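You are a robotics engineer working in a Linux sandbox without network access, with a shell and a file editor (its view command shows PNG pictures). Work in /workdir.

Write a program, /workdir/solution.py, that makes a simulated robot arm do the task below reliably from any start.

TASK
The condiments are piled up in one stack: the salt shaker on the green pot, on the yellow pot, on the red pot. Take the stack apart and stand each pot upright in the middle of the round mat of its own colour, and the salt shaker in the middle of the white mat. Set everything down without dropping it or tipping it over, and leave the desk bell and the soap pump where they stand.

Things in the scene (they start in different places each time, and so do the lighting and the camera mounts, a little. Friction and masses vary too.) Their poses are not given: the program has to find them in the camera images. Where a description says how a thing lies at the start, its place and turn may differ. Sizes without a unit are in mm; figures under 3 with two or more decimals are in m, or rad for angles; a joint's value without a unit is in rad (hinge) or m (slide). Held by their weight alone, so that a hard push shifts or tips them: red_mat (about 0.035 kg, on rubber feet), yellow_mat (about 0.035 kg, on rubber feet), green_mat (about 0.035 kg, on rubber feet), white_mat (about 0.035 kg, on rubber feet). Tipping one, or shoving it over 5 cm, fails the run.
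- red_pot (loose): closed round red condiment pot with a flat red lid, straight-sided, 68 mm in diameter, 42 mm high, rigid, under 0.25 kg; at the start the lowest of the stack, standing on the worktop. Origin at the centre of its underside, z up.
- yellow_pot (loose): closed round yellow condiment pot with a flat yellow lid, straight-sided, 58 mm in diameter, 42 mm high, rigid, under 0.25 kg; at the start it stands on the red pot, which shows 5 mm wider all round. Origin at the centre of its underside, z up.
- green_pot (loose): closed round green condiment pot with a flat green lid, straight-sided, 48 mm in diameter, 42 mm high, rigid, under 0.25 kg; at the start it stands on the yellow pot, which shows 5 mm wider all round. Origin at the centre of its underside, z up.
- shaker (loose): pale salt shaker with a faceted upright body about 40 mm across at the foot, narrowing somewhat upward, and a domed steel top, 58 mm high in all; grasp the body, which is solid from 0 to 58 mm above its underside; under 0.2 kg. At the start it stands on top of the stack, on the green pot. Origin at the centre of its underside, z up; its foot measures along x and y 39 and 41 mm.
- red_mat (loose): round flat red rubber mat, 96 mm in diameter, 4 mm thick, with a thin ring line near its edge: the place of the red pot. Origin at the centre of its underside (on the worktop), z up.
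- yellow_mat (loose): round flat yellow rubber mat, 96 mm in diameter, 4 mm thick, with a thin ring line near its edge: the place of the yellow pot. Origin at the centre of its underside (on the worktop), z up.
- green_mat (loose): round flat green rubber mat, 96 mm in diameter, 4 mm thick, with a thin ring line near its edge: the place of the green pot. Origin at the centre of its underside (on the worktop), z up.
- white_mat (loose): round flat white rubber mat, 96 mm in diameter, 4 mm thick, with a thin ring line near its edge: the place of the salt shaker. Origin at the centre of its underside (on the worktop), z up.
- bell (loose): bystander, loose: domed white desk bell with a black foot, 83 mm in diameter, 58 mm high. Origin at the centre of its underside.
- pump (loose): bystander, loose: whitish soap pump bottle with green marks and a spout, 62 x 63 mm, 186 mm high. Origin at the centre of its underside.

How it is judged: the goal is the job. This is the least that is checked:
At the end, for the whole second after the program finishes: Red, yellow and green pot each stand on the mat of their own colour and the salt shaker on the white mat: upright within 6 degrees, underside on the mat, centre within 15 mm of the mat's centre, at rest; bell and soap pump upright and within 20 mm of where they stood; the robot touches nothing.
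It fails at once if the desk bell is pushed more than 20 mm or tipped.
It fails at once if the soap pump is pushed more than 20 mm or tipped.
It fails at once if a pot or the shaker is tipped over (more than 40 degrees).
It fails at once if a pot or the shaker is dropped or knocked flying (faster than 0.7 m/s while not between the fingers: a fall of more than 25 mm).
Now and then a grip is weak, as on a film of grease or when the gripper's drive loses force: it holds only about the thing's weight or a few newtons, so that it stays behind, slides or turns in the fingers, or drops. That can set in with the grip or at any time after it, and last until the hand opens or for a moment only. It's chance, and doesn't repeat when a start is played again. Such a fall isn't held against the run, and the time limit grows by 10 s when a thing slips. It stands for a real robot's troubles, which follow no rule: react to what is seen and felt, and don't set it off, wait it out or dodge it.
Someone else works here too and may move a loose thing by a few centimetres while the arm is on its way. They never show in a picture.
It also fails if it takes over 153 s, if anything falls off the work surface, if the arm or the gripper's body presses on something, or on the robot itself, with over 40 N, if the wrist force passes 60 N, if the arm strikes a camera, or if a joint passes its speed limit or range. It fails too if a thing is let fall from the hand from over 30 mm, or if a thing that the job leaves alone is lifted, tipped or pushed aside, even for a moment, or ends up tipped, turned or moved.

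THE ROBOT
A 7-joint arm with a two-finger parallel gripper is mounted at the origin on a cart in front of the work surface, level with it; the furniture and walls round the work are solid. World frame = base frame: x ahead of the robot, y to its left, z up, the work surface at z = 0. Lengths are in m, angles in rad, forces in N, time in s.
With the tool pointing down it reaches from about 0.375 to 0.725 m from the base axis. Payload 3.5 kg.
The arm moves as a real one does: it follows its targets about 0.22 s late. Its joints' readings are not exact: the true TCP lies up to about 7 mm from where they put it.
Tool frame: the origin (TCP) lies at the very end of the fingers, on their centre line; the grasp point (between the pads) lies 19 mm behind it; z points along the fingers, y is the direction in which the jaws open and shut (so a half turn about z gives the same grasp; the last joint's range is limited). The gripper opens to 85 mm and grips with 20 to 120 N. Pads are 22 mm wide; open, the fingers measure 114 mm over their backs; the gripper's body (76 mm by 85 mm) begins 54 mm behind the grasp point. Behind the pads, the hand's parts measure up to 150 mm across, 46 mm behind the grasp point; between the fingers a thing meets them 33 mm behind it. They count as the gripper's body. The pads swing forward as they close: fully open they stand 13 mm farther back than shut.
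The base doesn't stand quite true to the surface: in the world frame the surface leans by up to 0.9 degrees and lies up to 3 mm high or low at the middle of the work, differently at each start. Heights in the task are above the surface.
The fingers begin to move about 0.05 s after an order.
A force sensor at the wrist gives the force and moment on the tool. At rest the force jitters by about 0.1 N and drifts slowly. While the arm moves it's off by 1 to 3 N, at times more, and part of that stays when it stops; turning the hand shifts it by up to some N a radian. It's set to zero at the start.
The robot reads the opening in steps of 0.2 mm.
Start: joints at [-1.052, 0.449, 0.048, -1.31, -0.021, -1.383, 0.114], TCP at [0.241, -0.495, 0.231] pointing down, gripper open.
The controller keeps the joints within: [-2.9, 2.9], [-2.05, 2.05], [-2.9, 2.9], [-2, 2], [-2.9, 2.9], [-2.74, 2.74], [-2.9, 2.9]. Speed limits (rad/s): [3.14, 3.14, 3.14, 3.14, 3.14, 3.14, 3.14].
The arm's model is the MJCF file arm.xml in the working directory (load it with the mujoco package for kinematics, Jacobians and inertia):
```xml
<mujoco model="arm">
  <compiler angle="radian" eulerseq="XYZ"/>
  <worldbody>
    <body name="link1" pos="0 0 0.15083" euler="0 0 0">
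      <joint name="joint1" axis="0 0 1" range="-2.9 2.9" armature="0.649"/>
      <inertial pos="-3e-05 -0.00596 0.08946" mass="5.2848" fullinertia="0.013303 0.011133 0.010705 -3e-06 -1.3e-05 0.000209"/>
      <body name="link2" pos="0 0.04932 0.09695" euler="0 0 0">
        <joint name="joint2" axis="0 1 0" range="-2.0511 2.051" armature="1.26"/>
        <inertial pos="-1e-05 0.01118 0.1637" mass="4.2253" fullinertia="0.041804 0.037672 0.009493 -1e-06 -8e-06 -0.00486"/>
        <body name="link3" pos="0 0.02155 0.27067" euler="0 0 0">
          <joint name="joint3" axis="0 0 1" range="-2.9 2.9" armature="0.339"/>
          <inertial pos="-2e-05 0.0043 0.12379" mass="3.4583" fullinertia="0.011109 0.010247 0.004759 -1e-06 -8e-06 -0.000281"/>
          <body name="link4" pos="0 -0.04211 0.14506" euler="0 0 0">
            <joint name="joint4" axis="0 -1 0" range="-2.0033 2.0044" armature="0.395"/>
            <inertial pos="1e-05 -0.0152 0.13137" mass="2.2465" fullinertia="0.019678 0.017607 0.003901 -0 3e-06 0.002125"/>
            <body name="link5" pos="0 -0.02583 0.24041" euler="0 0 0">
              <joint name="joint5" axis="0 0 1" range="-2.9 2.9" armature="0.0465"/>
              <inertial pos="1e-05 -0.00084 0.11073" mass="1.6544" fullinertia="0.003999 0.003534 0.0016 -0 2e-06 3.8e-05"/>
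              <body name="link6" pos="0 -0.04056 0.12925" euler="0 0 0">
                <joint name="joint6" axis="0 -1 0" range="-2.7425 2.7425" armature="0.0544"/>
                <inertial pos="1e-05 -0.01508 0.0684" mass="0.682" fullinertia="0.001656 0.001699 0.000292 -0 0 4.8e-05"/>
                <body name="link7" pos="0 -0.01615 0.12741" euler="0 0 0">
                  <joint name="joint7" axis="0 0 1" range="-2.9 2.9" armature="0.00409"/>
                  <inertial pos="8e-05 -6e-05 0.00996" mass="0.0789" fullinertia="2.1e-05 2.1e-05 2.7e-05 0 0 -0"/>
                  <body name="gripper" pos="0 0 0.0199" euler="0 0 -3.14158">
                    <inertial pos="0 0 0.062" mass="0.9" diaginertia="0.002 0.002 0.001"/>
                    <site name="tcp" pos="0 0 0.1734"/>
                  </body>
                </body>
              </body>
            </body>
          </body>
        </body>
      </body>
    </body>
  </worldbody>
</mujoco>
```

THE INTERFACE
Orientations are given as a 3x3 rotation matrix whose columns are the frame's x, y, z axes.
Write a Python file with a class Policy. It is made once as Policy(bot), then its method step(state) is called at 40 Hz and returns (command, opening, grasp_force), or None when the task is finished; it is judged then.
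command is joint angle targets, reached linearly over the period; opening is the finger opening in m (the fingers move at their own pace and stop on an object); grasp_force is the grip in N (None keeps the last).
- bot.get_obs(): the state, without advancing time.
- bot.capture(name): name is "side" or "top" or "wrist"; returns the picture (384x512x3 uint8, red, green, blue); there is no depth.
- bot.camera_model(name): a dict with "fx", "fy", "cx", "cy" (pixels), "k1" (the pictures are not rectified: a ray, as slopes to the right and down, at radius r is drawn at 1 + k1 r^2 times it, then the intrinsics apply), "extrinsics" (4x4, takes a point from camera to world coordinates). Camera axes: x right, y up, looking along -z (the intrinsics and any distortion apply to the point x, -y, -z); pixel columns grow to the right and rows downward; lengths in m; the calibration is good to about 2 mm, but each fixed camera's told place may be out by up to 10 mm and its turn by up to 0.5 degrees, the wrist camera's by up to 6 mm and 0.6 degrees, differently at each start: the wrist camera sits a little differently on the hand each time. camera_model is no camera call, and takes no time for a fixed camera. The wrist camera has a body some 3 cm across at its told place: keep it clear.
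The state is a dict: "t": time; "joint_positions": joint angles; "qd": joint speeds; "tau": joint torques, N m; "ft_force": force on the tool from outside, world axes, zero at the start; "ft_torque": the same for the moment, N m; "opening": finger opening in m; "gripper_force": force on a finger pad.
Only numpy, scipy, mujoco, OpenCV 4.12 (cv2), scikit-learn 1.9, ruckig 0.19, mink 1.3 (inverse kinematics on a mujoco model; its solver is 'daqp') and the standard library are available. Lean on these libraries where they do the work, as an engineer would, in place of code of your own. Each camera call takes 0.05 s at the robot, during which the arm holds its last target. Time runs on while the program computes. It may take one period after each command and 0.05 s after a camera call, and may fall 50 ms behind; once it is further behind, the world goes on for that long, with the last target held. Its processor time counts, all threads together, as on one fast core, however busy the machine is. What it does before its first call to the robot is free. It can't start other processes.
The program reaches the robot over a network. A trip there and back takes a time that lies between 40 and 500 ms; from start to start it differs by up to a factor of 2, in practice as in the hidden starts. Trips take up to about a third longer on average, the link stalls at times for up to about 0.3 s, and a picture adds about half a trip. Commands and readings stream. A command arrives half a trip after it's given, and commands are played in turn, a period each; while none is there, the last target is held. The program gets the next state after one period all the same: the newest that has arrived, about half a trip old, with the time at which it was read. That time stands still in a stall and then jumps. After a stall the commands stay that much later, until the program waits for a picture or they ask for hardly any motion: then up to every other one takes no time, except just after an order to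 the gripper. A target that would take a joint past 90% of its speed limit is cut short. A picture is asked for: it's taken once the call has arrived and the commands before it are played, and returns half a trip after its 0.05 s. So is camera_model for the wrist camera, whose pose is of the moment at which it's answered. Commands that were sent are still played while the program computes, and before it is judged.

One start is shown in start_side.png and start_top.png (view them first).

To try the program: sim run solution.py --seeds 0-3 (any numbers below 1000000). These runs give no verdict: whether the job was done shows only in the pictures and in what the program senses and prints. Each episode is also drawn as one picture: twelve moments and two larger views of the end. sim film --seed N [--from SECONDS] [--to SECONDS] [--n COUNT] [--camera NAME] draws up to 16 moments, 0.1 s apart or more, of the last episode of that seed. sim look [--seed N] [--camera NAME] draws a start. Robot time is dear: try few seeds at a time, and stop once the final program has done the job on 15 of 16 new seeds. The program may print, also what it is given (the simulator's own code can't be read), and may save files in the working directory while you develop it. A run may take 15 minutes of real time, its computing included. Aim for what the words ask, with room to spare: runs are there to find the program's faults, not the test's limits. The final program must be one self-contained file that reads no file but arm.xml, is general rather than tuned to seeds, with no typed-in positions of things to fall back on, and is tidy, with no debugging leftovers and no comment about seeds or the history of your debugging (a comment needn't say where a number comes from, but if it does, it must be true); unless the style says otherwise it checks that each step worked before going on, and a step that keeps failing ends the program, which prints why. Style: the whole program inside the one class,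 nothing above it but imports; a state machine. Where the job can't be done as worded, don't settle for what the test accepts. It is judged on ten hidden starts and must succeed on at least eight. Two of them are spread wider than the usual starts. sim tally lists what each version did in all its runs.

View /workdir/start_side.png

View /workdir/start_top.png

```bash
cd /workdir; ls -la; sim --help; sim run --help; sim look --help; sim film --help; nproc; python -V
```

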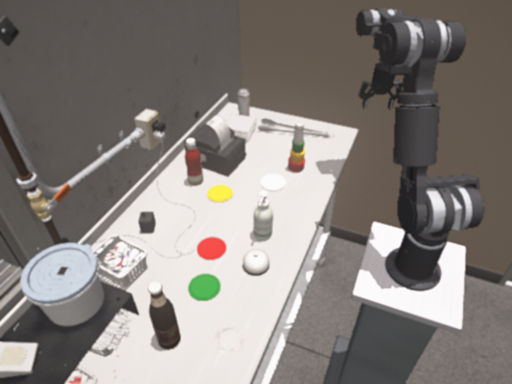

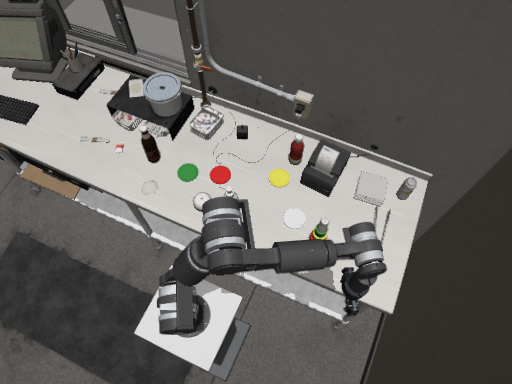

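```text
total 540
drwxr-xr-x  3 agent agent   4096 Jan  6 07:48 .
drwxr-xr-x 23 root  root    4096 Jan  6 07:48 ..
-rw-r--r--  1 agent agent   2422 Jan  1  1970 arm.xml
drwxr-xr-x  2 agent agent   4096 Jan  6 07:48 pics
-rw-r--r--  1 agent agent 241129 Jan  1  1970 start_side.png
-rw-r--r--  1 agent agent 293633 Jan  1  1970 start_top.png
usage: sim [-h] {run,look,film,tally} ...

positional arguments:
  {run,look,film,tally}

options:
  -h, --help            show this help message and exit
usage: sim run [-h] [--seeds SEEDS] [--film] program

positional arguments:
  program

options:
  -h, --help     show this help message and exit
  --seeds SEEDS
  --film
usage: sim look [-h] [--seed SEED] [--camera CAMERA]

options:
  -h, --help       show this help message and exit
  --seed SEED
  --camera CAMERA
usage: sim film [-h] [--seed SEED] [--from START] [--to STOP] [--n N]
                [--camera CAMERA]

options:
  -h, --help       show this help message and exit
  --seed SEED
  --from START
  --to STOP
  --n N
  --camera CAMERA
4
Python 3.13.15
```

```bash
cd /workdir; for s in 0 1 2 3 4 5; do for c in side top; do sim look --seed $s --camera $c; done; done; sim look --seed 0 --camera wrist; ls -la pics; sim tally
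```

```text
picture: /workdir/pics/look_1.png
picture: /workdir/pics/look_2.png
picture: /workdir/pics/look_3.png
picture: /workdir/pics/look_4.png
picture: /workdir/pics/look_5.png
picture: /workdir/pics/look_6.png
picture: /workdir/pics/look_7.png
picture: /workdir/pics/look_8.png
picture: /workdir/pics/look_9.png
picture: /workdir/pics/look_10.png
picture: /workdir/pics/look_11.png
picture: /workdir/pics/look_12.png
picture: /workdir/pics/look_13.png
total 3420
drwxr-xr-x 2 agent agent   4096 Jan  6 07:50 .
drwxr-xr-x 3 agent agent   4096 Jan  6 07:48 ..
-rw-r--r-- 1 agent agent 239936 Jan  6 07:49 look_1.png
-rw-r--r-- 1 agent agent 290445 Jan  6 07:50 look_10.png
-rw-r--r-- 1 agent agent 249326 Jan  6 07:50 look_11.png
-rw-r--r-- 1 agent agent 294812 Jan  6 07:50 look_12.png
-rw-r--r-- 1 agent agent 259117 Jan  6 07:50 look_13.png
-rw-r--r-- 1 agent agent 290624 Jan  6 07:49 look_2.png
-rw-r--r-- 1 agent agent 240850 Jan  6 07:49 look_3.png
-rw-r--r-- 1 agent agent 292419 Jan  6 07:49 look_4.png
-rw-r--r-- 1 agent agent 245792 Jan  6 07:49 look_5.png
-rw-r--r-- 1 agent agent 292401 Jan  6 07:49 look_6.png
-rw-r--r-- 1 agent agent 244899 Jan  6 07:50 look_7.png
-rw-r--r-- 1 agent agent 292028 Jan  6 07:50 look_8.png
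-rw-r--r-- 1 agent agent 239586 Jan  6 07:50 look_9.png
no runs yet
```

```bash
cd /workdir; python -c "
import cv2,numpy as np
for k,n in((1,'side'),(2,'top')):
    im=[cv2.imread(f'pics/look_{i}.png') for i in range(k,13,2)]
    print([i.shape for i in im])
    cv2.imwrite(f'/tmp/{n}.png',np.vstack([np.hstack(im[:3]),np.hstack(im[3:])]))
"
```

View /tmp/side.png

View /tmp/top.png

View /workdir/pics/look_13.png

```text
[(384, 512, 3), (384, 512, 3), (384, 512, 3), (384, 512, 3), (384, 512, 3), (384, 512, 3)]
[(384, 512, 3), (384, 512, 3), (384, 512, 3), (384, 512, 3), (384, 512, 3), (384, 512, 3)]
```

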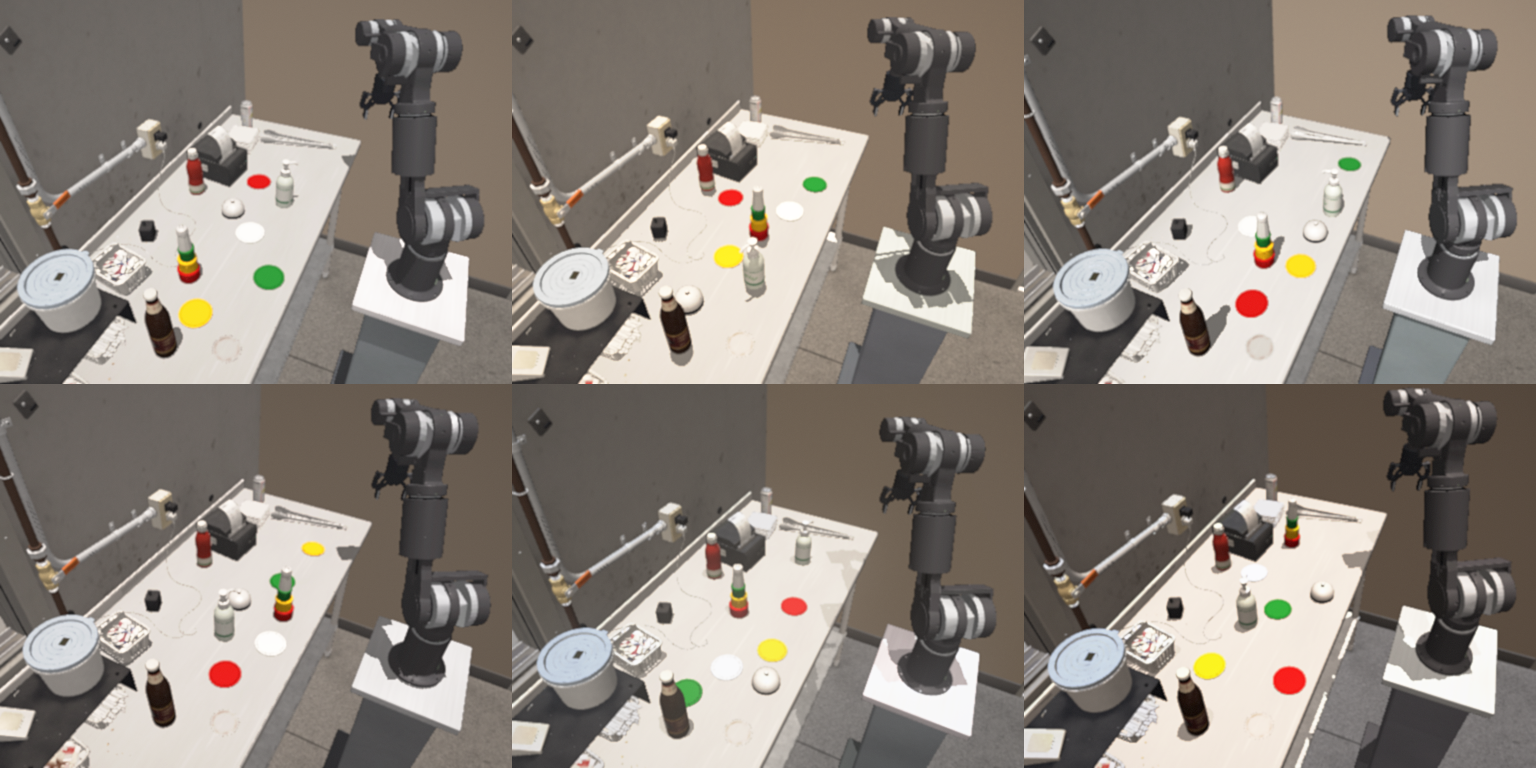

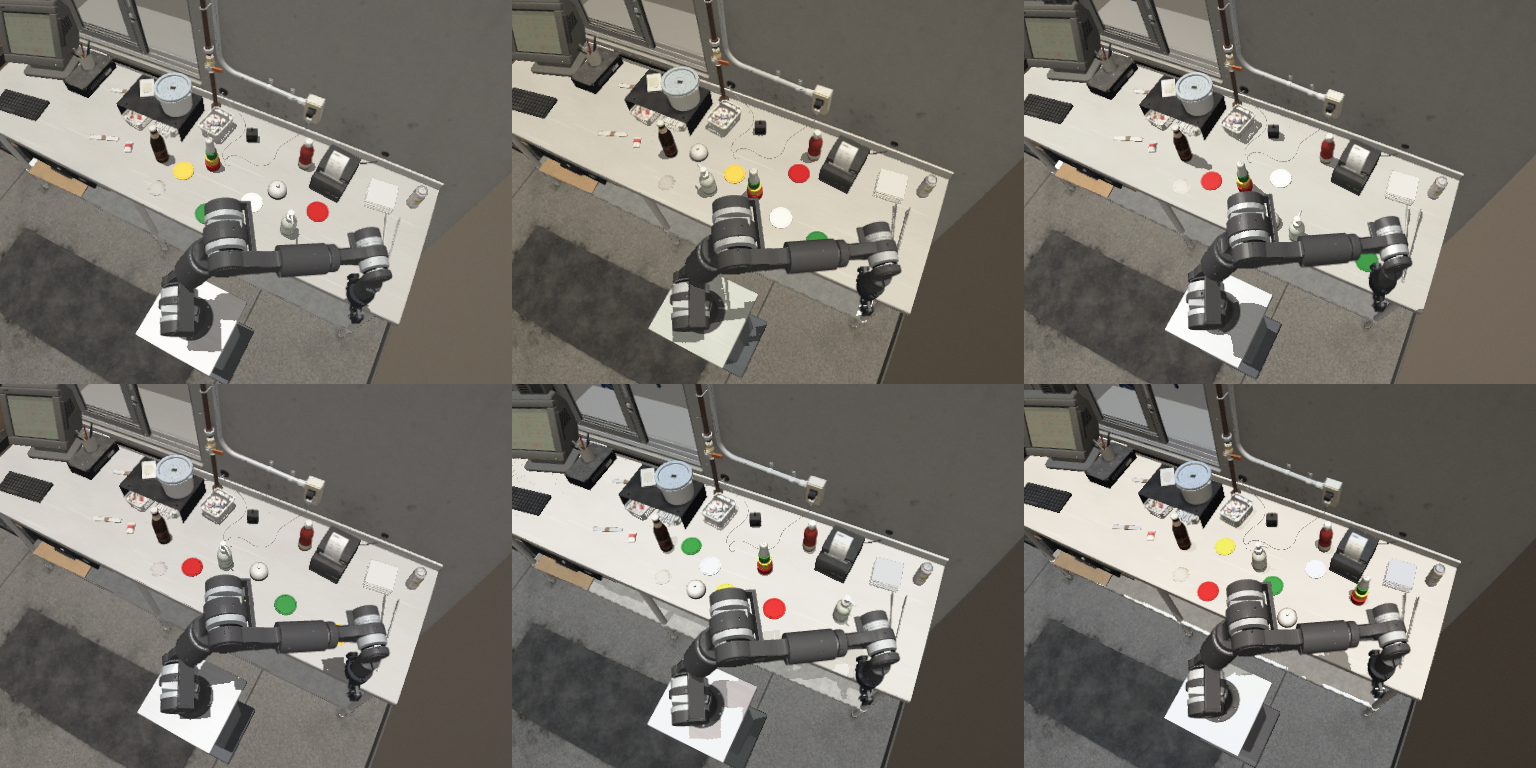

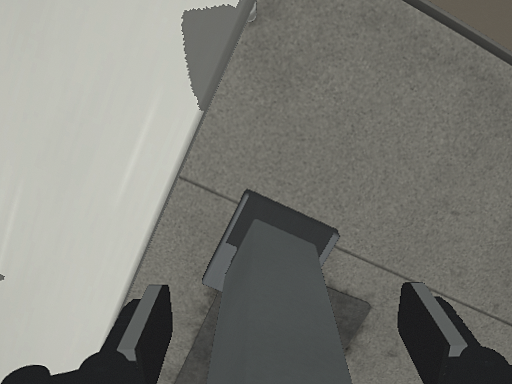

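```bash
cd /workdir; mkdir -p dev; cat > dev/probe.py <<'E'
import numpy as np, mujoco, pickle
class Policy:
    def __init__(s,bot):
        s.bot=bot; s.n=0
        np.set_printoptions(precision=4,suppress=True)
        m=mujoco.MjModel.from_xml_path('arm.xml'); d=mujoco.MjData(m)
        o=bot.get_obs(); print(o)
        d.qpos[:]=o['joint_positions']; mujoco.mj_forward(m,d)
        T=np.eye(4); T[:3,:3]=d.site_xmat[0].reshape(3,3); T[:3,3]=d.site_xpos[0]; print(T)
        for c in('side','top','wrist'):
            M=bot.camera_model(c); print(c,M, bot.get_obs()['t'])
        print(np.linalg.inv(T)@np.array(M['extrinsics']))
        s.q=o['joint_positions']
    def step(s,st):
        s.n+=1
        print(st['t'],end=' ')
        if s.n==10:
            s.bot.capture('wrist'); print('cap',s.bot.get_obs()['t'])
        if s.n>20: return None
        return s.q,0.085,None
E
sim run dev/probe.py --seeds 0
```

```text
seed 0: ran (2.06 s)
  peaks (forces smoothed over 0.04 s; joint_speed as a share of its limit): {'wrist_N': 0.04, 'joint_speed': 0.0}
  printed:
    {'t': 0.0, 'joint_positions': array([-1.0496,  0.4513,  0.0505, -1.3124, -0.021 , -1.3835,  0.1144]), 'qd': array([-0.0036, -0.0011, -0.0025, -0.0004,  0.0009,  0.0038,  0.0005]), 'tau': array([ -0.3001, -32.2227,  -2.0107,  14.0099,  -1.6315,   0.0025,
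             0.0144]), 'ft_force': array([0., 0., 0.]), 'ft_torque': array([-0.0038, -0.0024, -0.0057]), 'gripper_force': 0.0, 'opening': 0.085306}
    [[ 0.4406 -0.8977 -0.0016  0.2423]
     [-0.8977 -0.4406  0.005  -0.4928]
     [-0.0051 -0.0008 -1.      0.229 ]
     [ 0.      0.      0.      1.    ]]
    side {'fx': 401.8950527127752, 'fy': 401.8950527127752, 'cx': 255.18805161645713, 'cy': 199.88946896529706, 'k1': -0.0294360111694412, 'extrinsics': array([[-0.9138,  0.2574, -0.3143,  0.1148],
           [-0.4061, -0.6016,  0.6879,  0.8817],
           [-0.012 ,  0.7562,  0.6542,  0.9656],
           [ 0.    ,  0.    ,  0.    ,  1.    ]])} 0.0
    top {'fx': 382.02933212993696, 'fy': 382.02933212993696, 'cx': 256.44278514175994, 'cy': 190.59290798095796, 'k1': -0.11184295784201695, 'extrinsics': array([[ 0.4357,  0.7925, -0.4267, -0.1111],
           [-0.9001,  0.3804, -0.2126, -0.3413],
           [-0.0061,  0.4767,  0.879 ,  1.4813],
           [ 0.    ,  0.    ,  0.    ,  1.    ]])} 0.0
    wrist {'fx': 402.78867210678806, 'fy': 402.78867210678806, 'cx': 265.0816810493482, 'cy': 193.86285705204858, 'k1': -0.07781368697437524, 'extrinsics': array([[-0.8973,  0.4169,  0.1454,  0.2845],
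           [-0.4415, -0.8463, -0.2982, -0.5675],
           [-0.0013, -0.3318,  0.9434,  0.3696],
           [ 0.    ,  0.    ,  0.    ,  1.    ]])} 0.0333
    [[ 0.001   0.9451  0.3269  0.0849]
     [ 1.     -0.0012  0.0001 -0.0051]
     [ 0.0005  0.3269 -0.9451 -0.1411]
     [ 0.      0.      0.      1.    ]]
    0.0333 0.05 0.0833 0.1083 0.125 0.1583 0.175 0.2083 0.2333 0.25 cap 0.425
    0.4583 0.475 0.5 0.5333 0.5583 0.575 0.6 0.625 0.6583 0.6833 0.7083 
seed 0 drawn, picture: /workdir/pics/film_1_0.png
1 run
```

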